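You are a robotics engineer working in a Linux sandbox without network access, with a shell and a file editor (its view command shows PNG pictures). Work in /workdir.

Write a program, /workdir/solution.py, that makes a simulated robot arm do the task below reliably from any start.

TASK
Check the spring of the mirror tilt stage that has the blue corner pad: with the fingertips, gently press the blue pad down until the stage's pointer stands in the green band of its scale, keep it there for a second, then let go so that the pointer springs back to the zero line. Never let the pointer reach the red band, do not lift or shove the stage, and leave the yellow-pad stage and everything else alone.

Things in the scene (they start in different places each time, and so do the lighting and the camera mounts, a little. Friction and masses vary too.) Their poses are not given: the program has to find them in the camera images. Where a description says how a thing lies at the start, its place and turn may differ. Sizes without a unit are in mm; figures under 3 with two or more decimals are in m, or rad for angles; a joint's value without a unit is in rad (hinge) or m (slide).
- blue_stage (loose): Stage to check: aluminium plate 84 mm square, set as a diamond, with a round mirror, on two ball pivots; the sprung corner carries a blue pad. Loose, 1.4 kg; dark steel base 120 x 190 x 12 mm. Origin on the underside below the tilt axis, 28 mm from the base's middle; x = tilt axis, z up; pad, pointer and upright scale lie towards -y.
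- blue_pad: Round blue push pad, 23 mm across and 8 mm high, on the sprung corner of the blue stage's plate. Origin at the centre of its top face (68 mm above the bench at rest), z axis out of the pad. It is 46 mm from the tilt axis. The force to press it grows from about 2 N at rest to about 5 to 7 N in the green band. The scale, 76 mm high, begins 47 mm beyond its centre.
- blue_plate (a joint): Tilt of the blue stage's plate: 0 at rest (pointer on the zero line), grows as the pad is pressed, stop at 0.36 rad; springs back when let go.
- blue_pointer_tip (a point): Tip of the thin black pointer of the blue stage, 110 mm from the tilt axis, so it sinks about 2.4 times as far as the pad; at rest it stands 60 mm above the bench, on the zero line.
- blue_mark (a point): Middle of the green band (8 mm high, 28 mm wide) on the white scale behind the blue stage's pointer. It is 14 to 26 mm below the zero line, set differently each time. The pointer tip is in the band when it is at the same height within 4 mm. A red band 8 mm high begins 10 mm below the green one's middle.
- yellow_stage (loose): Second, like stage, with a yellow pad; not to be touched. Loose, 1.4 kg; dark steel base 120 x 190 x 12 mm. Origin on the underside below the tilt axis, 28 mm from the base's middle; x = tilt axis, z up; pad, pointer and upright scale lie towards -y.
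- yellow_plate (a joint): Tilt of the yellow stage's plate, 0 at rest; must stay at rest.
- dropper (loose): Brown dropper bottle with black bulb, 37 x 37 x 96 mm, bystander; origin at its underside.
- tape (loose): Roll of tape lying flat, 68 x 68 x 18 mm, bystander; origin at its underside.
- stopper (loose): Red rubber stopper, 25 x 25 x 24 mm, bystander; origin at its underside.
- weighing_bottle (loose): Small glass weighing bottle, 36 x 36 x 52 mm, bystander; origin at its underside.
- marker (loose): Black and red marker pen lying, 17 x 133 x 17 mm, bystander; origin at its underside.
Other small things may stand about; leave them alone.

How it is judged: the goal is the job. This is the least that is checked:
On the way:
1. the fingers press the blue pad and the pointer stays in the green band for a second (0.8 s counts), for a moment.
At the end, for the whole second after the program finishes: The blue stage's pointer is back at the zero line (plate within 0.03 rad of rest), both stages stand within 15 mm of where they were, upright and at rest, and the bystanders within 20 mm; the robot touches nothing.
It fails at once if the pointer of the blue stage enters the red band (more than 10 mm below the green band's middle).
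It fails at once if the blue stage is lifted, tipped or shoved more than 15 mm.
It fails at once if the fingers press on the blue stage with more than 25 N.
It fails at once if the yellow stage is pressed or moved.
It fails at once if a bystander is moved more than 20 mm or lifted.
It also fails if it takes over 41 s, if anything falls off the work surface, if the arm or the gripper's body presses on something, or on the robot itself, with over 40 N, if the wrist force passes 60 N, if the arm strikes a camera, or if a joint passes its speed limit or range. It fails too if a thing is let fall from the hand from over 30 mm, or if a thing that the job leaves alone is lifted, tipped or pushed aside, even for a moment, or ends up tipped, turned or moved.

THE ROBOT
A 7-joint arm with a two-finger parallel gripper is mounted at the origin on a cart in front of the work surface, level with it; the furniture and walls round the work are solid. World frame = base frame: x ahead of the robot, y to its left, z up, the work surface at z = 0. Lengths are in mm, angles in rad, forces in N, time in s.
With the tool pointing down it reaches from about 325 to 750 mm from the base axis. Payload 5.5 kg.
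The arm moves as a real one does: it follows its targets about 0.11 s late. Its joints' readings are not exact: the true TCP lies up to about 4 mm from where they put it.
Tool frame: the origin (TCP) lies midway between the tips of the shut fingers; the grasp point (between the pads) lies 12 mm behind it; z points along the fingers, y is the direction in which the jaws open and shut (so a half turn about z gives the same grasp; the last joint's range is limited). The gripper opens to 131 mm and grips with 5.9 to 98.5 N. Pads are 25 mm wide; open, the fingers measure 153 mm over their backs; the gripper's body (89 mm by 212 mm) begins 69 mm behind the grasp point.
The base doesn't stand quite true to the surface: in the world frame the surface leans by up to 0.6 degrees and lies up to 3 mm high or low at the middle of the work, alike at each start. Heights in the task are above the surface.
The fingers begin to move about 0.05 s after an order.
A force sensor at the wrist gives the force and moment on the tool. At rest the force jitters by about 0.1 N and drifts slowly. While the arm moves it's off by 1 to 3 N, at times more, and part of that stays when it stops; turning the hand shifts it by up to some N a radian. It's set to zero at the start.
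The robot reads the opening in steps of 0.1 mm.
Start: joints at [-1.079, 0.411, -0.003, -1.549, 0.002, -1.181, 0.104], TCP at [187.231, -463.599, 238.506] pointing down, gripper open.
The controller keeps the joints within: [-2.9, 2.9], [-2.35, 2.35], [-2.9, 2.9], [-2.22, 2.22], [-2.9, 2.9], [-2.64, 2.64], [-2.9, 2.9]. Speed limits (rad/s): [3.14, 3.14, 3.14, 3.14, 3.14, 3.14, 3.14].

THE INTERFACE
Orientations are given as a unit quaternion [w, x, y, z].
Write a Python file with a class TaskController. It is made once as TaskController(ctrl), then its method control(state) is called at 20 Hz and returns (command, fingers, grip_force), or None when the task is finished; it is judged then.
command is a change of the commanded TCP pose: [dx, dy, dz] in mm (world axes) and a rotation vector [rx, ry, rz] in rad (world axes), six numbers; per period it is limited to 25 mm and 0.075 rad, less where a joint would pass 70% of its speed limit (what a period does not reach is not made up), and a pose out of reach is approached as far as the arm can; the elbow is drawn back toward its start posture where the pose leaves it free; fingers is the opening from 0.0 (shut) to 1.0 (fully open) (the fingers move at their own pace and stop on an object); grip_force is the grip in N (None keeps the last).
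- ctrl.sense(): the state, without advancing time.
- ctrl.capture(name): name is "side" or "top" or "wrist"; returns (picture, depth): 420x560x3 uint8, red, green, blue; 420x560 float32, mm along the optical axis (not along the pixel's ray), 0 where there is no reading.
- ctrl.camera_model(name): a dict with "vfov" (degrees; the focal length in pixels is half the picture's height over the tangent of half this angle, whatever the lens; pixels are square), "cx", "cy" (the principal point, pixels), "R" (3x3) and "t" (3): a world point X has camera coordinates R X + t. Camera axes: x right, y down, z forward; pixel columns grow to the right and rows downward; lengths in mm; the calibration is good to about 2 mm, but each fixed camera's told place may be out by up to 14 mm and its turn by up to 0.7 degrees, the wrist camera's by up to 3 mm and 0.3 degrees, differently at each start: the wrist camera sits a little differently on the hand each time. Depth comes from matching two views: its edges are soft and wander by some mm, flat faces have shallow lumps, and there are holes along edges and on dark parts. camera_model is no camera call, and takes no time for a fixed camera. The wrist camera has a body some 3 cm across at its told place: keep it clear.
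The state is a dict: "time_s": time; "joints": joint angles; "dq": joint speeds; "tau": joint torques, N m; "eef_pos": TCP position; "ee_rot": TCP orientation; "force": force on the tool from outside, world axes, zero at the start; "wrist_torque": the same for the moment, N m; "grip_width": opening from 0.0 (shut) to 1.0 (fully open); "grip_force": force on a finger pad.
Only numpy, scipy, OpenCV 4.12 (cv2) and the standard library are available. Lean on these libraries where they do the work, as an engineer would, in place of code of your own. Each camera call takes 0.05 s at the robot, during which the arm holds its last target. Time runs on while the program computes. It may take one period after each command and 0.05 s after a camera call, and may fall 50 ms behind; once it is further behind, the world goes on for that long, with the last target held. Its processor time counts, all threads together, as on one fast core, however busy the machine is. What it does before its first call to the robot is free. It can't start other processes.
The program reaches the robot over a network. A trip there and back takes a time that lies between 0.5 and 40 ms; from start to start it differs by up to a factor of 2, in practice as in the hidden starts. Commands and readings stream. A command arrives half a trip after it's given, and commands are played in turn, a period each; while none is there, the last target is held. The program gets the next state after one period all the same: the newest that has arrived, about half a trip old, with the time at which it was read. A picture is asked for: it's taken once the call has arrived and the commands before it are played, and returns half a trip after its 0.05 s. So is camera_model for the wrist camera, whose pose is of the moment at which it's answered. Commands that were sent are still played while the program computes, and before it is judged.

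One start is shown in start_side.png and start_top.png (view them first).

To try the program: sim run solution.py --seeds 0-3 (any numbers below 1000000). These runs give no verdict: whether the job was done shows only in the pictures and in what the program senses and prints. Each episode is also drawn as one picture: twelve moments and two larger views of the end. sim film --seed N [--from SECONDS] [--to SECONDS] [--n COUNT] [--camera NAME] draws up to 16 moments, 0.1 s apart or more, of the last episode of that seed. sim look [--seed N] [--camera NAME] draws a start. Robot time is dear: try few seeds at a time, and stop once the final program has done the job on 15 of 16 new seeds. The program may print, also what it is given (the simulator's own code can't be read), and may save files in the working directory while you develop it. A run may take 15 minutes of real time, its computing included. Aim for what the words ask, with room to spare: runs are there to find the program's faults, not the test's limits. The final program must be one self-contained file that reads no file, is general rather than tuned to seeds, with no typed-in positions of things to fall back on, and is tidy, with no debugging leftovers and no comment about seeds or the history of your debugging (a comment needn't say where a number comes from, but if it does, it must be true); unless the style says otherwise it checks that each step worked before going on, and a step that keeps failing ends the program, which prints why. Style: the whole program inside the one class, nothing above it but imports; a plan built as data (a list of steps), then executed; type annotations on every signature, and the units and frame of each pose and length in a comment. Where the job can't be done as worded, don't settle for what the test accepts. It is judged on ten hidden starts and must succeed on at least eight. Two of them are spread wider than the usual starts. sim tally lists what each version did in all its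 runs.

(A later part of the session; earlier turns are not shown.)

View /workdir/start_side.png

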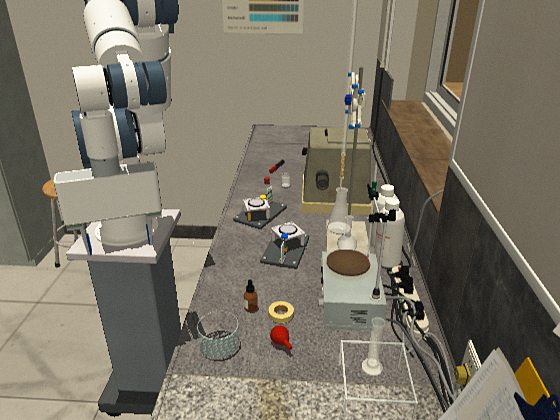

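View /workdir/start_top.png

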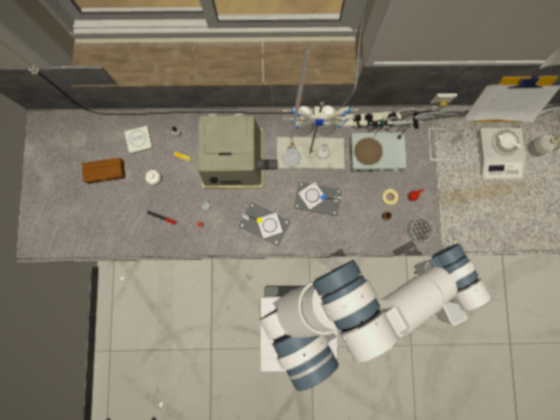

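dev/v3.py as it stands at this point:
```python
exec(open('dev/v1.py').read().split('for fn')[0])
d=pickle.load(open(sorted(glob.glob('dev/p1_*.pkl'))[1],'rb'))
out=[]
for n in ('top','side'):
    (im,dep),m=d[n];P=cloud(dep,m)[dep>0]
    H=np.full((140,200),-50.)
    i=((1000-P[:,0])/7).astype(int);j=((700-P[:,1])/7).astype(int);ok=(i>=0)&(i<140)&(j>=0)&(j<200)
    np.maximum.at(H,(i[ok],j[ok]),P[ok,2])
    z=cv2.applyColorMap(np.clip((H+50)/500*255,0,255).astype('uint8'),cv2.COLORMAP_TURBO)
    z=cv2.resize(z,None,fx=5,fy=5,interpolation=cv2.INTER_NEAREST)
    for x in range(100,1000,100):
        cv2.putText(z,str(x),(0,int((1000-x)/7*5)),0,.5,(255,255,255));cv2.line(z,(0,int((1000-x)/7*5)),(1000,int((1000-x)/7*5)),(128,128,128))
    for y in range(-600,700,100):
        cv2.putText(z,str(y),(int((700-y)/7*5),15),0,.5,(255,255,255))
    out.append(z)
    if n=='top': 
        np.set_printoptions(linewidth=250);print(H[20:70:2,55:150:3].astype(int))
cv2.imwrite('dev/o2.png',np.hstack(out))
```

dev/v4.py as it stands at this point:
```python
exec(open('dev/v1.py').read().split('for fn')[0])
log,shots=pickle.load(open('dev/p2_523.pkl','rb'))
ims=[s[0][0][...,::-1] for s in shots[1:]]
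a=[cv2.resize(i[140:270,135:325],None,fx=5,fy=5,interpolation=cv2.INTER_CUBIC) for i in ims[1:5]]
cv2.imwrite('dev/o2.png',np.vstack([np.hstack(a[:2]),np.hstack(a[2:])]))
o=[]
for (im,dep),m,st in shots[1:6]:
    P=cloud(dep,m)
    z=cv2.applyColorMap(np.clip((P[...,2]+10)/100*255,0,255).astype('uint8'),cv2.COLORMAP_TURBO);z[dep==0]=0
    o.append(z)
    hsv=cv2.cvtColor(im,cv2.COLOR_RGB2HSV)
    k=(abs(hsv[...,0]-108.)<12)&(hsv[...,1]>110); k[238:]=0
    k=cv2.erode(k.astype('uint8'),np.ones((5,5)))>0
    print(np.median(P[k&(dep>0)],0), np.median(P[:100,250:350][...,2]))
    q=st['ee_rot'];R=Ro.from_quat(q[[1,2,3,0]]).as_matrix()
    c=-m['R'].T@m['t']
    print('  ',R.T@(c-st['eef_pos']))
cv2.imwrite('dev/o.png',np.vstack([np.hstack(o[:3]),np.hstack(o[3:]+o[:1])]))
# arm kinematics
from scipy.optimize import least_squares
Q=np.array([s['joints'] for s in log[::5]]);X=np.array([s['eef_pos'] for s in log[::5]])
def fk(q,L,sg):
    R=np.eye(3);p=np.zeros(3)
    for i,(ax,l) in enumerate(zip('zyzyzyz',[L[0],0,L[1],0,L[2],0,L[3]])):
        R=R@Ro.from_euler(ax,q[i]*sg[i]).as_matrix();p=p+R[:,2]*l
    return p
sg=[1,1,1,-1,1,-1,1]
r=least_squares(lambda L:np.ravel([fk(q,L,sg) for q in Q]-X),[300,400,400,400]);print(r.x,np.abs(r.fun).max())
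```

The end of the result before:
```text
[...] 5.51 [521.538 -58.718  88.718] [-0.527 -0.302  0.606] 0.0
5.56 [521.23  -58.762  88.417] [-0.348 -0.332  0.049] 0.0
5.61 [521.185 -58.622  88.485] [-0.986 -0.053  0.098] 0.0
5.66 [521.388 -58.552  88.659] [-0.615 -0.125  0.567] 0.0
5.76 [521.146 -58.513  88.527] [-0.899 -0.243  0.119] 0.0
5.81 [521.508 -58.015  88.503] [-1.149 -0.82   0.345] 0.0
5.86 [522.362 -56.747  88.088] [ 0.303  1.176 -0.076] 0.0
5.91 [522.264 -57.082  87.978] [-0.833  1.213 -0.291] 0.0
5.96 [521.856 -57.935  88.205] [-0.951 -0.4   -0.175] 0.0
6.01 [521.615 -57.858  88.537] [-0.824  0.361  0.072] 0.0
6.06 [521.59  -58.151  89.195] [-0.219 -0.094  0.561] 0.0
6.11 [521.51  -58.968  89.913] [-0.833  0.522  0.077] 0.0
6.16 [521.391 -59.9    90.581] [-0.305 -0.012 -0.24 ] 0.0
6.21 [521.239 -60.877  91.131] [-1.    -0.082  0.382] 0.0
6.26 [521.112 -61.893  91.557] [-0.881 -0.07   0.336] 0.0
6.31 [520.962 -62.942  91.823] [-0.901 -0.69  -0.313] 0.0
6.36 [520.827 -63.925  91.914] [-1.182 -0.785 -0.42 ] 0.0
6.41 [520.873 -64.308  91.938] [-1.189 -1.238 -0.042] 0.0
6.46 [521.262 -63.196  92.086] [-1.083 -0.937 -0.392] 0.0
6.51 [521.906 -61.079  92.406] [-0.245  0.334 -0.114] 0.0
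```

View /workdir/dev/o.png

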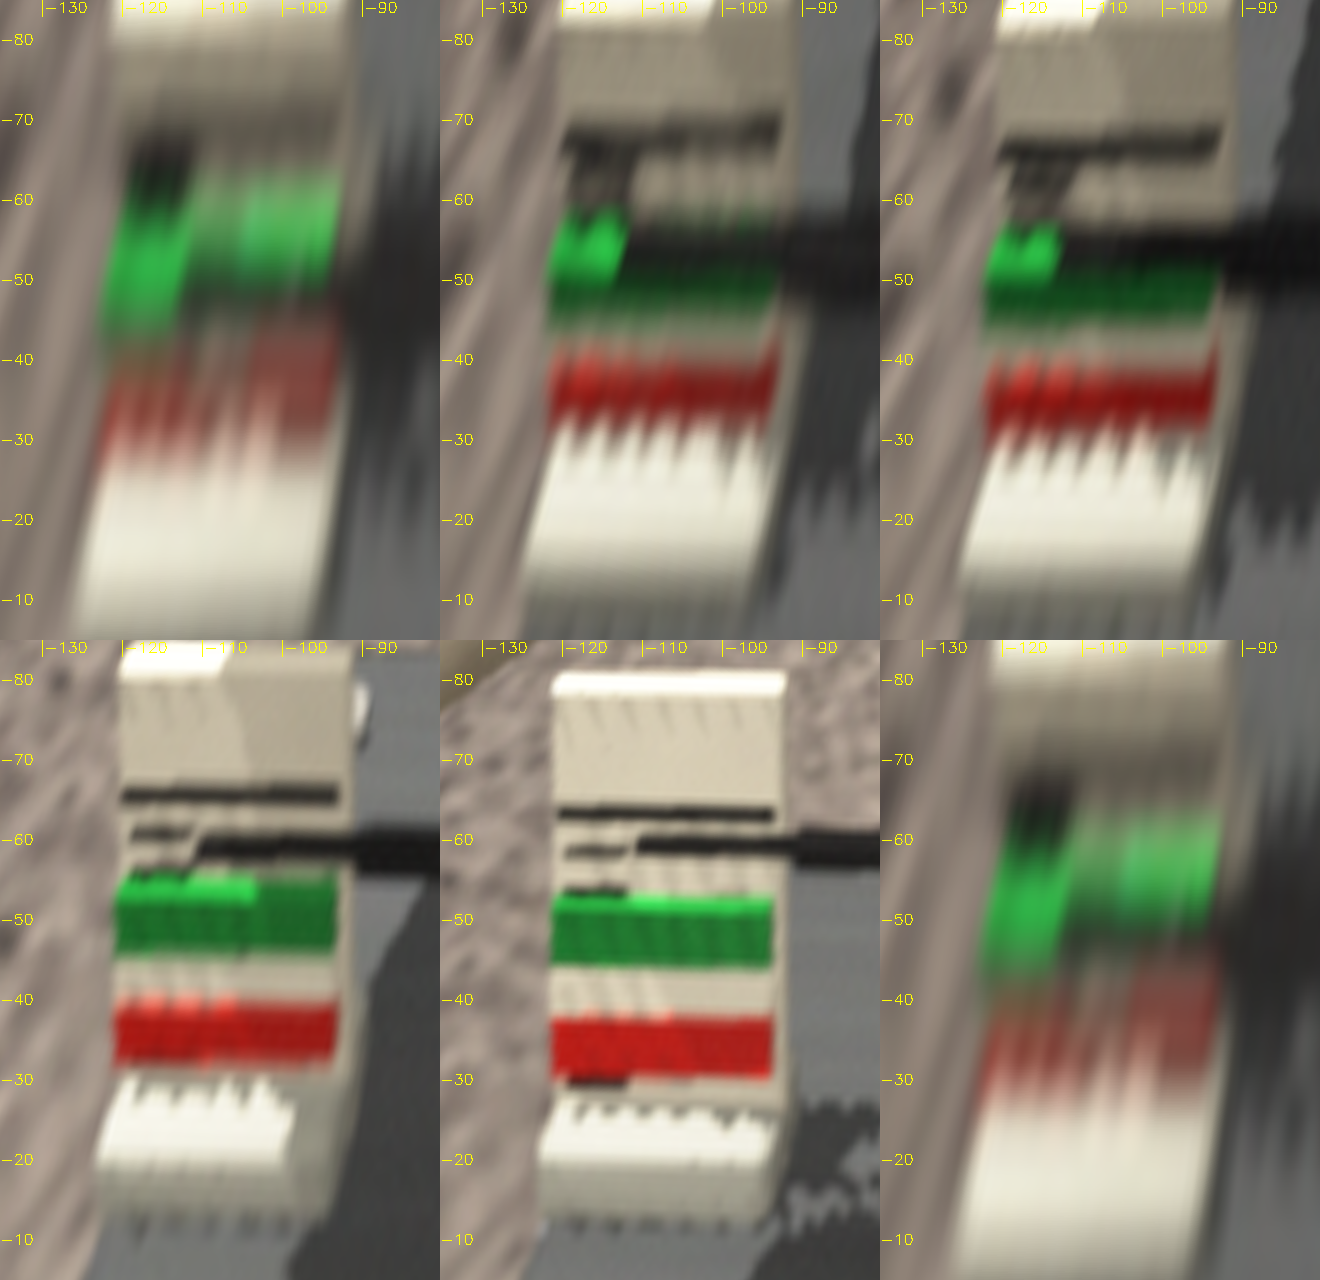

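```bash
cd /workdir; cat > solution.py <<'E'
from itertools import product
from typing import Any, Callable, Iterator, NamedTuple, Optional

import cv2
import numpy as np
from scipy.optimize import least_squares
from scipy.signal import find_peaks
from scipy.spatial.transform import Rotation


class TaskController:
    """Checks the spring of the blue mirror stage.

    The top camera finds the stage and the tall things round it. The wrist camera
    reads how far the green band lies below the zero line, and then measures the
    plate's tilt, and so the pointer's drop, while the shut fingers press the pad.

    Lengths are in mm, angles in rad, forces in N and times in s.
    World frame: the robot's base frame, z up.
    Stage frame: origin on the stage's underside below the plate's middle, x along
    the tilt axis, z up, pad and scale towards -y.
    Hand frame: origin at the TCP, x along the tool's x (the camera's side), z up.
    The hand always points down, so a pose is [x, y, z, yaw]: the TCP in the world
    frame and the turn of the hand frame about the world's z.
    """

    class StepFailed(Exception):
        """A step did not achieve what it was meant to."""

    class Step(NamedTuple):
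        name: str
        action: Callable[[], Iterator[np.ndarray]]
        tries: int

    class View(NamedTuple):
        picture: np.ndarray  # red, green, blue
        points: np.ndarray  # per pixel: mm, world frame; NaN without a reading
        depth: np.ndarray  # per pixel: mm along the optical axis
        model: dict

    # The stage: mm, stage frame.
    PAD = np.array([0.0, -46.0, 68.0])  # centre of the pad's top face
    PAD_RADIUS = 11.5
    PLATE_SIDE = 84.0
    PLATE_TOP = 60.0  # z
    MIRROR_TOP = 64.8  # z
    POINTER_ARM = 110.0  # from the tilt axis to the pointer's tip
    SCALE_FACE = 7.5  # x of the printed face, which looks towards -x
    SCALE_SPAN = (-119.0, -96.0)  # y of the part of the face that is read
    ZERO_LINE = 60.0  # z
    BAND_HEIGHT = 8.0
    BAND_RELIEF = 1.0  # the bands stand this far proud of the face
    BAND_DROPS = (14.0, 26.0)  # range of the green band's middle below the zero line

    # The hand as boxes: middle x, y, half size x, y, underside z; mm, hand frame.
    HAND_BOXES = (
        (0.0, 0.0, 15.0, 22.0, 0.0),  # shut fingers
        (0.0, 0.0, 45.0, 106.0, 70.0),  # gripper's body
        (0.0, 0.0, 70.0, 70.0, 260.0),  # wrist
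    )
    CAMERA_HALF_SIZE = 20.0  # mm
    HAND_DEPTH = 215.0  # mm, wrist camera's axis: what is nearer from aloft is the hand
    REACH = (345.0, 730.0)  # mm, TCP from the base axis
    LAST_JOINT_LIMIT = 2.7  # rad, a margin inside the joint's range

    # Moving.
    PERIOD = 0.05  # s
    SPEED = 350.0  # mm/s, peak
    TURN_SPEED = 1.2  # rad/s, peak
    TALL = 100.0  # mm, world z: what is higher counts as an obstacle
    SAFE_HEIGHT = 118.0  # mm, world z: the TCP moves sideways no lower than this
    GOOD_GAP = 35.0  # mm from the hand to an obstacle: wanted
    LEAST_GAP = 12.0  # mm from the hand to an obstacle: needed
    BUMP_FORCE = 15.0  # N
    GRIP_FORCE = 15.0  # N

    # Pressing.
    PRESS_POINT = np.array([0.0, -49.0, 68.0])  # mm, stage frame: clear of the mirror
    STAND_OFF = 7.0  # mm above the pad, where pressing begins and ends
    PRESS_SPEED = 12.0  # mm/s, peak
    PRESS_STEP = 2.5  # mm of finger travel, at most, between two looks
    STEEPEST_RATIO = 3.3  # pointer drop per finger travel, pressing the pad's inner rim
    AIM_TOLERANCE = 0.6  # mm at the pointer: a smaller miss is not corrected
    HOLD_TOLERANCE = 2.0  # mm at the pointer: a smaller miss counts as held
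    HOLD_TIME = 1.2  # s
    HOLD_FORCES = (1.5, 12.0)  # N, range that fits a finger on the spring
    REST_TOLERANCE = 0.02  # rad of plate tilt
    DEADLINE = 37.0  # s: leaves time to let go

    def __init__(self, ctrl: Any) -> None:
        self.ctrl = ctrl
        self.plan = [
            self.Step("find the blue stage", self._find_stage, 3),
            self.Step("measure the stage's pose", self._survey_stage, 2),
            self.Step("read the scale", self._read_scale, 3),
            self.Step("line up over the pad", self._line_up, 2),
            self.Step("press and hold in the green band", self._press_and_hold, 2),
            self.Step("let go", self._let_go, 2),
            self.Step("withdraw", self._withdraw, 1),
        ]
        self.script = self._execute()
        self.state: dict = {}
        self.pose = np.zeros(4)  # commanded pose: mm and rad, world frame
        self.joint_bias = 0.0  # rad: last joint = TCP's bearing - yaw + this
        self.eye = np.zeros(3)  # wrist camera's place: mm, hand frame
        self.eye_axes = np.eye(3)  # turns hand frame vectors into camera axes
        self.hand_mask = np.zeros((0, 0), bool)  # wrist pixels that show the hand
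        self.obstacles = np.zeros((0, 3))  # points on tall things: mm, world frame
        self.origin = np.zeros(3)  # stage frame's origin: mm, world frame
        self.yaw = 0.0  # stage frame's turn about the world's z: rad
        self.viewpoints: list = []  # poses from which the scale has been looked at
        self.band_drop = 0.0  # mm from the zero line down to the green band's middle
        self.rest_tilt = 0.0  # rad: what the camera reads for the plate at rest

    def control(self, state: dict) -> Optional[tuple]:
        self.state = state
        command = next(self.script, None)
        return None if command is None else (command, 0.0, self.GRIP_FORCE)

    def _execute(self) -> Iterator[np.ndarray]:
        """Runs the plan; a failed step is tried again from a safe height."""
        self._take_bearings()
        for step in self.plan:
            for attempt in range(1, step.tries + 1):
                try:
                    yield from step.action()
                    break
                except self.StepFailed as failure:
                    print(f"'{step.name}' failed (try {attempt}): {failure}")
                    yield from self._rise()
                    if attempt == step.tries or self.state["time_s"] > self.DEADLINE:
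                        print(f"Giving up: could not {step.name}.")
                        return
        print("Done.")

    def _require(self, condition: bool, complaint: str) -> None:
        if not condition:
            raise self.StepFailed(complaint)

    # ------------------------------------------------------------------ steps

    def _find_stage(self) -> Iterator[np.ndarray]:
        """Takes the stage's rough pose and the tall things from the top camera."""
        yield from self._wait(0.1)
        view = self._look("top")
        points = view.points
        near = np.hypot(points[..., 0], points[..., 1]) < self.REACH[1] + 250.0
        bench = near & (np.abs(points[..., 2]) < 40.0)
        self._require(bench.any(), "the top camera does not see the bench")
        points[..., 2] -= np.median(points[bench][:, 2])
        self.origin, self.yaw = self._locate_stage(view, slack=28.0)
        self.origin[2] = 0.0

        tall = (near & (points[..., 2] > self.TALL)).astype(np.uint8)
        count, labels, stats, _ = cv2.connectedComponentsWithStats(tall)
        solid = [i for i in range(1, count) if stats[i, cv2.CC_STAT_AREA] >= 4]
        tall_points = points[np.isin(labels, solid)]
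        arm = self.pose[:2]  # the arm lies along this line: mm, world frame
        along = np.clip(tall_points[:, :2] @ arm / (arm @ arm), 0.0, 1.0)
        off_arm = np.linalg.norm(tall_points[:, :2] - np.outer(along, arm), axis=1)
        cell = 6.0  # mm
        cells = np.round(tall_points[off_arm > 260.0] / cell)
        self.obstacles = np.unique(cells, axis=0) * cell

    def _survey_stage(self) -> Iterator[np.ndarray]:
        """Measures the stage's pose from above, and shifts the obstacles to match."""
        options = []
        for height, yaw in product((230.0, 270.0, 310.0), self._yaws(24)):
            aim = self.origin + [0.0, 0.0, height]  # mm, world frame
            pose = self._make_pose(aim - self._turn(yaw) @ [60.0, 0.0, 0.0], yaw)
            facing_scale = self._make_pose(aim, self.yaw + np.pi)
            options.append((abs(pose[3] - facing_scale[3]) + height / 50.0, pose))
        yield from self._travel(self._choose(options, self.GOOD_GAP))

        view = self._look("wrist")
        hand = ((view.depth > 0) & (view.depth < self.HAND_DEPTH)).astype(np.uint8)
        hand[: hand.shape[0] // 2] = 0
        self.hand_mask = cv2.dilate(hand, np.ones((25, 25), np.uint8)) > 0
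        origin, yaw = self._locate_stage(view, slack=10.0)
        shift = (origin - self.origin) * [1.0, 1.0, 0.0]  # mm, world frame
        self._require(np.linalg.norm(shift) < 70.0, "the two cameras disagree")
        self.obstacles = self.obstacles + shift
        self.origin, self.yaw = origin, yaw
        self._centre_on_pad(view)

    def _read_scale(self) -> Iterator[np.ndarray]:
        """Reads the green band's drop from three heights at a slanting view."""
        pose = self._choose(self._scale_viewpoints(), self.LEAST_GAP)
        self.viewpoints.append(pose)
        readings = []
        for lift in (14.0, 7.0, 0.0):  # mm
            yield from self._travel(pose + [0.0, 0.0, lift, 0.0])
            readings.append(self._measure_band_drop(self._look("wrist")))
        drop = float(np.mean(readings))
        low, high = self.BAND_DROPS
        self._require(np.ptp(readings) < 2.5, f"readings differ: {np.round(readings, 1)}")
        self._require(low - 2.0 < drop < high + 2.0, f"{drop:.1f} mm is out of range")
        self.band_drop = float(np.clip(drop, low, high))
        print(f"The green band is {self.band_drop:.1f} mm below the zero line.")

    def _line_up(self) -> Iterator[np.ndarray]:
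        """Brings the fingers just above the pad, with the plate in the camera's view."""
        deepest = self._to_world(self.PRESS_POINT - [0.0, 0.0, 12.0])
        options = []
        for swing in np.radians(np.arange(-110.0, 111.0, 5.0)):  # camera, from stage +y
            pose = self._make_pose(deepest, self.yaw + np.pi / 2 + swing)
            askew = abs(np.sin(2.0 * swing))
            options.append((0.3 * abs(pose[3] - self.pose[3]) + 0.5 * askew, pose))
        pose = self._choose(options, self.LEAST_GAP)
        pose[2] = self.SAFE_HEIGHT
        yield from self._travel(pose)
        self._centre_on_pad(self._look("wrist"))
        yield from self._approach_pad()
        tilts = [self._measure_tilt(self._look("wrist")) for _ in range(3)]
        self.rest_tilt = float(np.mean(tilts))
        self._require(abs(self.rest_tilt) < 0.06, "the plate is not level")

    def _press_and_hold(self) -> Iterator[np.ndarray]:
        """Presses in steps too small to overshoot, until the pointer has been held."""
        yield from self._approach_pad()
        tare = yield from self._mean_force(0.2)
        lowest = self.pose[2] - self.STAND_OFF - self.band_drop / 2.2 - 6.0  # world z
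        # Down and a little outwards, the way the pad itself moves.
        direction = np.append(self._turn(self.yaw) @ [0.0, -0.1, -1.0], 0.0)
        held_since = None
        while True:
            push = (yield from self._mean_force(0.1)) - tare
            now = self.state["time_s"]
            drop = self.POINTER_ARM * np.sin(self._plate_tilt())
            miss = self.band_drop - drop
            self._require(push < self.HOLD_FORCES[1], f"the pad resists with {push:.1f} N")
            self._require(now < self.DEADLINE, "out of time")
            if abs(miss) > self.HOLD_TOLERANCE:
                held_since = None
            elif held_since is None:
                held_since = now
            elif now - held_since >= self.HOLD_TIME:
                self._require(push > self.HOLD_FORCES[0], "the fingers feel no spring")
                print(f"Held the pointer {drop:.1f} mm down with {push:.1f} N.")
                return
            if abs(miss) > self.AIM_TOLERANCE:
                step = min(miss / self.STEEPEST_RATIO, self.PRESS_STEP)
                goal = self.pose + step * direction
                self._require(goal[2] > lowest, "the pointer does not follow the fingers")
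                yield from self._glide(goal, self.PRESS_SPEED)
                yield from self._wait(0.15)

    def _let_go(self) -> Iterator[np.ndarray]:
        """Eases off the pad and checks that the pointer is back on the zero line."""
        clear = self.pose.copy()
        clear[2] = self._to_world(self.PRESS_POINT)[2] + self.STAND_OFF
        yield from self._glide(clear, 2.0 * self.PRESS_SPEED)
        yield from self._wait(0.4)
        tilt = self._plate_tilt()
        self._require(abs(tilt) < self.REST_TOLERANCE, f"the plate stays at {tilt:.3f} rad")
        print(f"The plate sprang back to {tilt:.3f} rad.")

    def _withdraw(self) -> Iterator[np.ndarray]:
        yield from self._rise()
        height = self.state["eef_pos"][2]  # mm, world z
        self._require(height > self.TALL, "the fingers are not clear of the stage")

    # ----------------------------------------------------------------- seeing

    def _look(self, camera: str) -> "TaskController.View":
        picture, depth = self.ctrl.capture(camera)
        model = self.ctrl.camera_model(camera)
        rows, columns = np.indices(depth.shape, np.float32)
        z = np.where(depth > 0, depth, np.nan)
        per_pixel = z / self._focal_length(model, depth.shape[0])  # mm
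        x, y = (columns - model["cx"]) * per_pixel, (rows - model["cy"]) * per_pixel
        points = (np.dstack([x, y, z]) - model["t"]) @ model["R"]
        return self.View(picture, points, depth, model)

    @staticmethod
    def _focal_length(model: dict, rows: int) -> float:
        return float(rows / 2.0 / np.tan(np.radians(model["vfov"]) / 2.0))

    def _to_pixels(self, points: np.ndarray, model: dict, rows: int) -> np.ndarray:
        """Column and row of points given in mm in the camera's own axes."""
        focal = self._focal_length(model, rows)
        return points[..., :2] / points[..., 2:] * focal + [model["cx"], model["cy"]]

    @staticmethod
    def _blue(picture: np.ndarray) -> np.ndarray:
        hsv = cv2.cvtColor(picture, cv2.COLOR_RGB2HSV)
        return cv2.inRange(hsv, (96, 80, 25), (124, 255, 255)) > 0

    def _locate_stage(self, view: "TaskController.View", slack: float) -> tuple:
        """Origin (mm, world frame) and yaw of the square plate with a blue corner.

        slack is how far the camera's heights may be out, in mm.
        """
        points, heights = view.points, view.points[..., 2]
        level = np.abs(heights - self.PLATE_TOP - 2.0) < slack
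        blue = self._blue(view.picture) & (np.abs(heights - self.PAD[2]) < 2.0 * slack)
        self._require(blue.any(), "nothing blue is at the pad's height")
        focal = self._focal_length(view.model, level.shape[0])
        width = int(16.0 * focal / np.median(view.depth[blue])) | 1  # 16 mm, in pixels
        plates = cv2.morphologyEx(level.astype(np.uint8), cv2.MORPH_CLOSE, np.ones((3, 3)))
        plates = cv2.morphologyEx(plates, cv2.MORPH_OPEN, np.ones((width, width)))
        pad_count, pad_labels = cv2.connectedComponents(blue.astype(np.uint8))
        pads = [points[pad_labels == i] for i in range(1, pad_count)]
        pads = [np.median(pad, axis=0) for pad in pads if len(pad) >= width**2 / 6]

        matches = []
        count, labels, stats, _ = cv2.connectedComponentsWithStats(plates)
        for i in np.flatnonzero(stats[1:, cv2.CC_STAT_AREA] > 6 * width**2) + 1:
            outline = points[(labels == i) & level][:, :2].astype(np.float32)
            middle, sides, degrees = cv2.minAreaRect(outline)
            for pad in pads:
                inwards = middle - pad[:2]
                misfit = abs(np.linalg.norm(inwards) + self.PAD[1])
                misfit += 0.25 * np.abs(np.subtract(sides, self.PLATE_SIDE)).max()
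                yaw = np.arctan2(inwards[1], inwards[0]) - np.pi / 2
                diagonal = np.radians(degrees + 45.0)
                yaw += self._wrap(4.0 * (diagonal - yaw)) / 4.0
                matches.append((misfit, np.append(middle, pad[2] - self.PAD[2]), yaw))
        self._require(len(matches) > 0, "no plate with a blue pad is in sight")
        misfit, origin, yaw = min(matches, key=lambda match: match[0])
        self._require(misfit < slack, "no plate carries the blue pad at its corner")
        return origin, float(yaw)

    def _centre_on_pad(self, view: "TaskController.View") -> None:
        """Shifts the stage frame so that the pad is where this wrist view has it."""
        blue = view.points[self._blue(view.picture)]
        expected = self._to_world(self.PAD)
        pad = blue[np.all(np.abs(blue - expected) < [22.0, 22.0, 10.0], axis=1)]
        self._require(len(pad) > 100, "the pad is not where it was seen before")
        top = np.median(pad[:, 2])  # mm, world z
        face = pad[pad[:, 2] > top - 1.5, :2].astype(np.float32)
        middle, radius = cv2.minEnclosingCircle(face)
        self._require(abs(radius - self.PAD_RADIUS) < 3.0, "the pad has the wrong size")
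        self.origin = self.origin + np.append(middle, top) - expected

    def _measure_band_drop(self, view: "TaskController.View") -> float:
        """mm from the zero line down to the green band's middle, in a wrist view."""
        pitch = 0.1  # mm
        heights = np.arange(15.0, 76.0, pitch)  # mm, stage z
        y, z = np.meshgrid(np.linspace(*self.SCALE_SPAN, 24), heights)
        grid = self._to_world(np.dstack([np.full_like(y, self.SCALE_FACE), y, z]))
        rotation, shift = view.model["R"], view.model["t"]
        pixels = self._to_pixels(grid @ rotation.T + shift, view.model, len(view.picture))
        face = cv2.remap(view.picture.astype(np.float32), pixels.astype(np.float32),
                         None, cv2.INTER_LINEAR)
        camera = self._to_stage(-rotation.T @ shift)
        slant = (camera[2] - 40.0) / (self.SCALE_FACE - camera[0])  # mm down per mm in x

        # Only the outer end of the green band is never hidden by the pointer.
        red, green, blue = np.moveaxis(face[:, :6].mean(axis=1), 1, 0)
        greenness = (green - np.maximum(red, blue)) / (green + 10.0)
        self._require(greenness.max() > 0.2, "no green band is in sight")
        band = heights[greenness > 0.5 * greenness.max()]
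        size = np.ptp(band) - self.BAND_RELIEF * slant
        self._require(abs(size - self.BAND_HEIGHT) < 4.0, "the green band has the wrong size")
        middle = (band[0] + band[-1] + self.BAND_RELIEF * slant) / 2.0

        # Unlike the pointer and the ticks, the zero line is dark all the way across.
        darkness = -np.log(np.percentile(face.mean(axis=2), 75, axis=1) + 10.0)
        peaks, found = find_peaks(darkness, prominence=0.1, width=0.0, wlen=int(12 / pitch))
        fits = (heights[peaks] > band[-1] + 4.0) & (np.abs(heights[peaks] - self.ZERO_LINE) < 10.0)
        self._require(fits.any(), "no zero line is in sight")
        best = np.argmax(found["prominences"] * fits)
        zero = heights[0] + pitch * (found["left_ips"][best] + found["right_ips"][best]) / 2.0
        return float(zero - middle)

    def _measure_tilt(self, view: "TaskController.View") -> float:
        """Slope of plate and mirror down towards the pad, in rad, in a wrist view."""
        points = self._to_stage(view.points[~self.hand_mask]) - [0.0, 0.0, self.PLATE_TOP]
        x, y, z = points[np.all(np.abs(points) < [55.0, 60.0, 22.0], axis=1)].T
        radius = np.hypot(x, y)
        mirror = radius < 21.0
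        plate = (radius > 35.0) & (np.abs(x) + np.abs(y) < 54.0) & (y > -26.0)
        use = mirror | plate
        self._require(mirror.sum() > 300 and plate.sum() > 200, "the plate is hidden")
        terms = np.column_stack([y, x, mirror, plate])[use]
        start = [0.0, 0.0, self.MIRROR_TOP - self.PLATE_TOP, 0.0]
        fit = least_squares(lambda p: terms @ p - z[use], start, lambda p: terms.copy(),
                            loss="soft_l1", ftol=1e-4)
        self._require(np.median(np.abs(fit.fun)) < 1.5, "the plate does not look flat")
        return float(np.arctan(fit.x[0]))

    def _plate_tilt(self) -> float:
        """The plate's present tilt from rest, in rad."""
        return self._measure_tilt(self._look("wrist")) - self.rest_tilt

    # --------------------------------------------------------------- geometry

    @staticmethod
    def _wrap(angle: float) -> float:
        return (angle + np.pi) % (2.0 * np.pi) - np.pi

    @staticmethod
    def _yaws(count: int) -> np.ndarray:
        return np.linspace(-np.pi, np.pi, count, endpoint=False)

    @staticmethod
    def _turn(yaw: float) -> np.ndarray:
        return Rotation.from_rotvec([0.0, 0.0, yaw]).as_matrix()

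    def _to_world(self, points: np.ndarray) -> np.ndarray:
        """Stage frame to world frame, mm."""
        return points @ self._turn(self.yaw).T + self.origin

    def _to_stage(self, points: np.ndarray) -> np.ndarray:
        """World frame to stage frame, mm."""
        return (points - self.origin) @ self._turn(self.yaw)

    def _tool_rotation(self) -> Rotation:
        return Rotation.from_quat(np.roll(self.state["ee_rot"], -1))

    def _take_bearings(self) -> None:
        """Notes the start pose and how the last joint and the camera sit on the hand."""
        place, tool_x = self.state["eef_pos"], self._tool_rotation().as_matrix()[:, 0]
        yaw = np.arctan2(tool_x[1], tool_x[0])
        self.pose = np.append(place, yaw)
        self.joint_bias = self.state["joints"][6] - np.arctan2(place[1], place[0]) + yaw
        self.eye_model = self.ctrl.camera_model("wrist")
        rotation, shift = self.eye_model["R"], self.eye_model["t"]
        self.eye = (-rotation.T @ shift - place) @ self._turn(yaw)
        self.eye_axes = rotation @ self._turn(yaw)

    def _make_pose(self, place: np.ndarray, yaw: float) -> np.ndarray:
        """Pose at place (mm, world frame), yaw unwound to suit the last joint."""
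        neutral = np.arctan2(place[1], place[0]) + self.joint_bias
        return np.append(place, neutral + self._wrap(yaw - neutral))

    def _reachable(self, pose: np.ndarray) -> bool:
        last_joint = np.arctan2(pose[1], pose[0]) - pose[3] + self.joint_bias
        in_reach = self.REACH[0] < np.hypot(pose[0], pose[1]) < self.REACH[1]
        return bool(in_reach and abs(last_joint) < self.LAST_JOINT_LIMIT)

    def _gap(self, pose: np.ndarray) -> float:
        """mm from the hand to the nearest obstacle, each taken as solid below its top."""
        near = np.all(np.abs(self.obstacles[:, :2] - pose[:2]) < 180.0, axis=1)
        points = (self.obstacles[near] - pose[:3]) @ self._turn(pose[3])  # hand frame
        half = self.CAMERA_HALF_SIZE
        camera = (self.eye[0], self.eye[1], half, half, self.eye[2] - half)
        gap = self.GOOD_GAP
        for x, y, half_x, half_y, underside in (*self.HAND_BOXES, camera):
            beside = np.abs(points[:, :2] - [x, y]) - [half_x, half_y]
            outside = np.maximum(np.column_stack([beside, underside - points[:, 2]]), 0.0)
            gap = np.linalg.norm(outside, axis=1).min(initial=gap)
        return float(gap)

    def _choose(self, options: list, least_gap: float) -> np.ndarray:
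        """The cheapest of (cost, pose) options, with a charge for crowding obstacles."""
        best_cost, best = np.inf, None
        for cost, pose in sorted(options, key=lambda option: option[0]):
            if cost >= best_cost:
                break
            gap = self._gap(pose) if self._reachable(pose) else 0.0
            cost += ((self.GOOD_GAP - gap) / 15.0) ** 2
            if gap >= least_gap and cost < best_cost:
                best_cost, best = cost, pose
        self._require(best is not None, "there is no room for the hand")
        return best

    def _scale_viewpoints(self) -> list:
        """(cost, pose) options that show the scale's face, cheaper the more slanting."""
        corners = self._to_world(np.array(list(product(
            [self.SCALE_FACE], self.SCALE_SPAN, (20.0, 76.0)))))
        rows, columns = self.hand_mask.shape
        options = []
        for height, distance in product((0.0, 20.0, 40.0), np.arange(70.0, 201.0, 10.0)):
            camera = self._to_world(np.array([-distance, -112.0, 0.0]))
            camera[2] = self.SAFE_HEIGHT + height + self.eye[2]
            if not self._in_plain_sight(camera, corners[0]):
                continue
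            slant = (camera[2] - self.ZERO_LINE) / distance
            for yaw in self._yaws(36):
                turn = self._turn(yaw)
                seen = (corners - camera) @ turn @ self.eye_axes.T  # mm, camera axes
                u, v = self._to_pixels(seen, self.eye_model, rows).astype(int).T
                framed = min(u.min(), v.min(), columns - u.max(), rows - v.max()) > 40
                if not framed or self.hand_mask[v.min():v.max() + 1, u.min():u.max() + 1].any():
                    continue
                pose = self._make_pose(camera - turn @ self.eye, yaw)
                tried = any(np.linalg.norm((pose - old)[:3]) < 25.0 for old in self.viewpoints)
                cost = 2.0 * slant + 0.25 * abs(pose[3] - self.pose[3]) + 2.0 * tried
                options.append((cost, pose))
        return options

    def _in_plain_sight(self, camera: np.ndarray, target: np.ndarray) -> bool:
        """Whether the line between two points (mm, world frame) passes no obstacle."""
        for point in np.linspace(camera, target, 20):
            above = self.obstacles[self.obstacles[:, 2] > point[2]]
            if np.any(np.all(np.abs(above[:, :2] - point[:2]) < 8.0, axis=1)):
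                return False
        return True

    # ----------------------------------------------------------------- moving

    def _wait(self, duration: float) -> Iterator[np.ndarray]:
        for _ in range(round(duration / self.PERIOD)):
            yield np.zeros(6)

    def _mean_force(self, duration: float) -> Iterator[np.ndarray]:
        """Stands still, and returns the mean upward force on the tool in N."""
        forces = []
        for command in self._wait(duration):
            yield command
            forces.append(self.state["force"][2])
        return float(np.mean(forces))

    @staticmethod
    def _arc(start: np.ndarray, goal: np.ndarray, shares: np.ndarray) -> np.ndarray:
        """Poses at these shares of the way from start to goal, curving round the base."""
        ends = np.array([[np.hypot(x, y), np.arctan2(y, x), z, yaw] for x, y, z, yaw in (start, goal)])
        radius, bearing, z, yaw = (ends[0] + np.outer(shares, ends[1] - ends[0])).T
        return np.column_stack([radius * np.cos(bearing), radius * np.sin(bearing), z, yaw])

    def _glide(self, goal: np.ndarray, speed: float, guarded: bool = True) -> Iterator[np.ndarray]:
        """Eases to a pose, at up to speed in mm/s; if guarded, a bump stops it."""
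        change = goal - self.pose
        duration = 1.5 * max(np.linalg.norm(change[:3]) / speed, abs(change[3]) / self.TURN_SPEED)
        if duration < 1e-3:
            return
        gentle = 0.07 * np.sqrt(np.linalg.norm(change[:3]))  # s: bounds the acceleration
        t = np.linspace(0.0, 1.0, int(max(duration, gentle) / self.PERIOD) + 3)[1:]
        for pose in self._arc(self.pose, goal, t * t * (3.0 - 2.0 * t)):
            force = np.linalg.norm(self.state["force"])
            self._require(not guarded or force < self.BUMP_FORCE, f"bumped with {force:.0f} N")
            step, self.pose = pose - self.pose, pose
            yield np.array([*step[:3], 0.0, 0.0, step[3]])

    def _settle(self) -> Iterator[np.ndarray]:
        """Lets the arm come to rest, checks that it arrived, and trims what is left."""
        yield from self._wait(0.3)
        wanted = Rotation.from_euler("xz", [np.pi, self.pose[3]])
        shift = self.pose[:3] - self.state["eef_pos"]  # mm, world frame
        twist = (wanted * self._tool_rotation().inv()).as_rotvec()  # rad, world frame
        if np.linalg.norm(shift) > 25.0 or np.linalg.norm(twist) > 0.15:
            self.pose = np.append(self.state["eef_pos"], self.pose[3] - twist[2])
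            raise self.StepFailed("the arm did not arrive")
        if np.linalg.norm(shift) > 1.5 or np.linalg.norm(twist) > 0.015:
            for _ in range(4):
                yield np.append(shift, twist) / 4.0
            yield from self._wait(0.3)

    def _travel(self, goal: np.ndarray) -> Iterator[np.ndarray]:
        """Goes to a pose, directly if the way is clear, or else up, across and down."""
        needed = min(self._gap(self.pose), self._gap(goal)) - 3.0  # mm
        for floor in np.arange(self.SAFE_HEIGHT, 420.0, 30.0):  # mm, world z
            start, end = self.pose.copy(), goal.copy()
            start[2], end[2] = max(start[2], floor), max(end[2], floor)
            way = self._arc(start, end, np.linspace(0.0, 1.0, 40))
            if all(self._gap(pose) >= needed for pose in way):
                for waypoint in (start, end, goal):
                    yield from self._glide(waypoint, self.SPEED)
                yield from self._settle()
                return
        raise self.StepFailed("there is no clear way")

    def _approach_pad(self) -> Iterator[np.ndarray]:
        """From above the pad, comes down to just short of it."""
        goal = np.append(self._to_world(self.PRESS_POINT + [0.0, 0.0, self.STAND_OFF]), self.pose[3])
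        if np.linalg.norm(goal - self.pose) > 0.1:
            yield from self._glide(goal, self.SPEED / 5.0)
            yield from self._settle()

    def _rise(self) -> Iterator[np.ndarray]:
        """Goes straight up to the safe height, if below it."""
        goal = self.pose.copy()
        goal[2] = max(goal[2], self.SAFE_HEIGHT)
        yield from self._glide(goal, self.SPEED / 5.0, guarded=False)
        yield from self._wait(0.3)
E
cat > dev/wrap.py <<'E'

import pickle, time as _t
_Base = TaskController
class TaskController(_Base):
    def __init__(s, ctrl):
        super().__init__(ctrl); s.shots=[]; s.log=[]; s.tag=''
        s.plan=[st._replace(action=(lambda st=st: s._tagged(st))) for st in s.plan]
    def _tagged(s, st):
        s.tag=st.name
        yield from st.action()
        print('  [%.1f] %s'%(s.state['time_s'],st.name[:12]),'pose',s.pose.round(2),'gap %.0f'%s._gap(s.pose),'q7 %.2f'%s.state['joints'][6], 'stage',s.origin.round(1),round(s.yaw,3))
    def _look(s,c):
        v=super()._look(c)
        s.shots.append(dict(tag=s.tag,pic=v.picture,depth=v.depth,model=v.model,origin=s.origin.copy(),yaw=s.yaw,st=s.state,pose=s.pose.copy()))
        return v
    def _measure_band_drop(s,v):
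        r=super()._measure_band_drop(v); s.shots[-1]['read']=r; return r
    def _plate_tilt(s):
        r=super()._plate_tilt(); s.shots[-1]['tilt']=r; return r
    def control(s,st):
        s.log.append((s.tag,st,s.pose.copy()))
        r=super().control(st)
        if r is None:
            print('  reads',[round(x['read'],1) for x in s.shots if 'read' in x],'drops',[round(float(110*np.sin(x['tilt'])),1) for x in s.shots if 'tilt' in x])
            fn='/workdir/dev/run/r_%d_%d.pkl'%(s.origin[0],s.origin[1]); print('  ',fn)
            pickle.dump(dict(shots=s.shots,log=s.log,band=s.band_drop,obs=s.obstacles,mask=s.hand_mask),open(fn,'wb'))
        return r
E
mkdir -p dev/run; cat > dev/off1.py <<'E'
import sys,pickle,glob,time,numpy as np
sys.path.insert(0,'.')
from solution import TaskController as T
np.set_printoptions(precision=2,suppress=True)
class C:
    def __init__(s,d): s.d=d
    def capture(s,n): return s.d[n][0]
    def camera_model(s,n): return s.d[n][1]
for fn in sorted(glob.glob('dev/p1_*.pkl')):
    d=pickle.load(open(fn,'rb'));t=T(C(d));t.state=d['st'];t._take_bearings();t0=time.time();list(t._find_stage());print(t.origin,t.yaw,len(t.obstacles),t.obstacles[(t.obstacles[:,0]<585)],time.time()-t0,t.eye)
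log,shots=pickle.load(open('dev/p2_523.pkl','rb'))
for i,s in enumerate(shots[1:6]):
    t=T(C({'wrist':s[:2]}));v=t._look('wrist');t.hand_mask=v.depth<150
    try:
        t.origin,t.yaw=t._locate_stage(v,10);o=t.origin;t._centre_on_pad(v);print(o,t.origin,t.yaw);t0=time.time();print(t._measure_tilt(v),time.time()-t0);print(t._measure_band_drop(v))
    except T.StepFailed as e: print(e)
E
python3 dev/off1.py
```

```text
[447.14 232.05   0.  ] 0.49961554524353624 4413 [] 0.5206503868103027 [ 84.51  14.37 182.  ]
[485.3  -37.49   0.  ] 1.1631218242334662 4468 [] 0.20784854888916016 [ 84.52  14.42 181.97]
[ 535.91 -268.39    0.  ] -3.613032487132508 4428 [] 0.2319643497467041 [ 84.52  14.38 182.01]
[422.58 259.14   0.  ] 1.5408157242443024 4531 [] 0.09043526649475098 [ 84.51  14.46 181.93]
[497.07 -55.93   0.61] [494.05 -57.61   0.72] 1.1225345501408723
-0.012534009898282955 0.032308101654052734
the green band has the wrong size
[496.63 -56.51   0.07] [493.67 -57.92   0.1 ] 1.0986974274614139
-0.007820268420197922 0.02713918685913086
13.0234279472552
[495.6  -56.29  -0.27] [492.83 -58.16  -0.2 ] 1.1128929415988904
-0.005134973682561972 0.024562358856201172
13.985035833162385
[496.34 -56.59  -0.11] [493.93 -59.06  -0.1 ] 1.1003756517118408
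-0.00551054708083689 0.017093896865844727
13.989027219866266
[497.1  -56.23  -1.36] [492.67 -60.29  -1.35] 1.1117391936356409
-0.003090572945892536 0.026904821395874023
14.224190595957573
```

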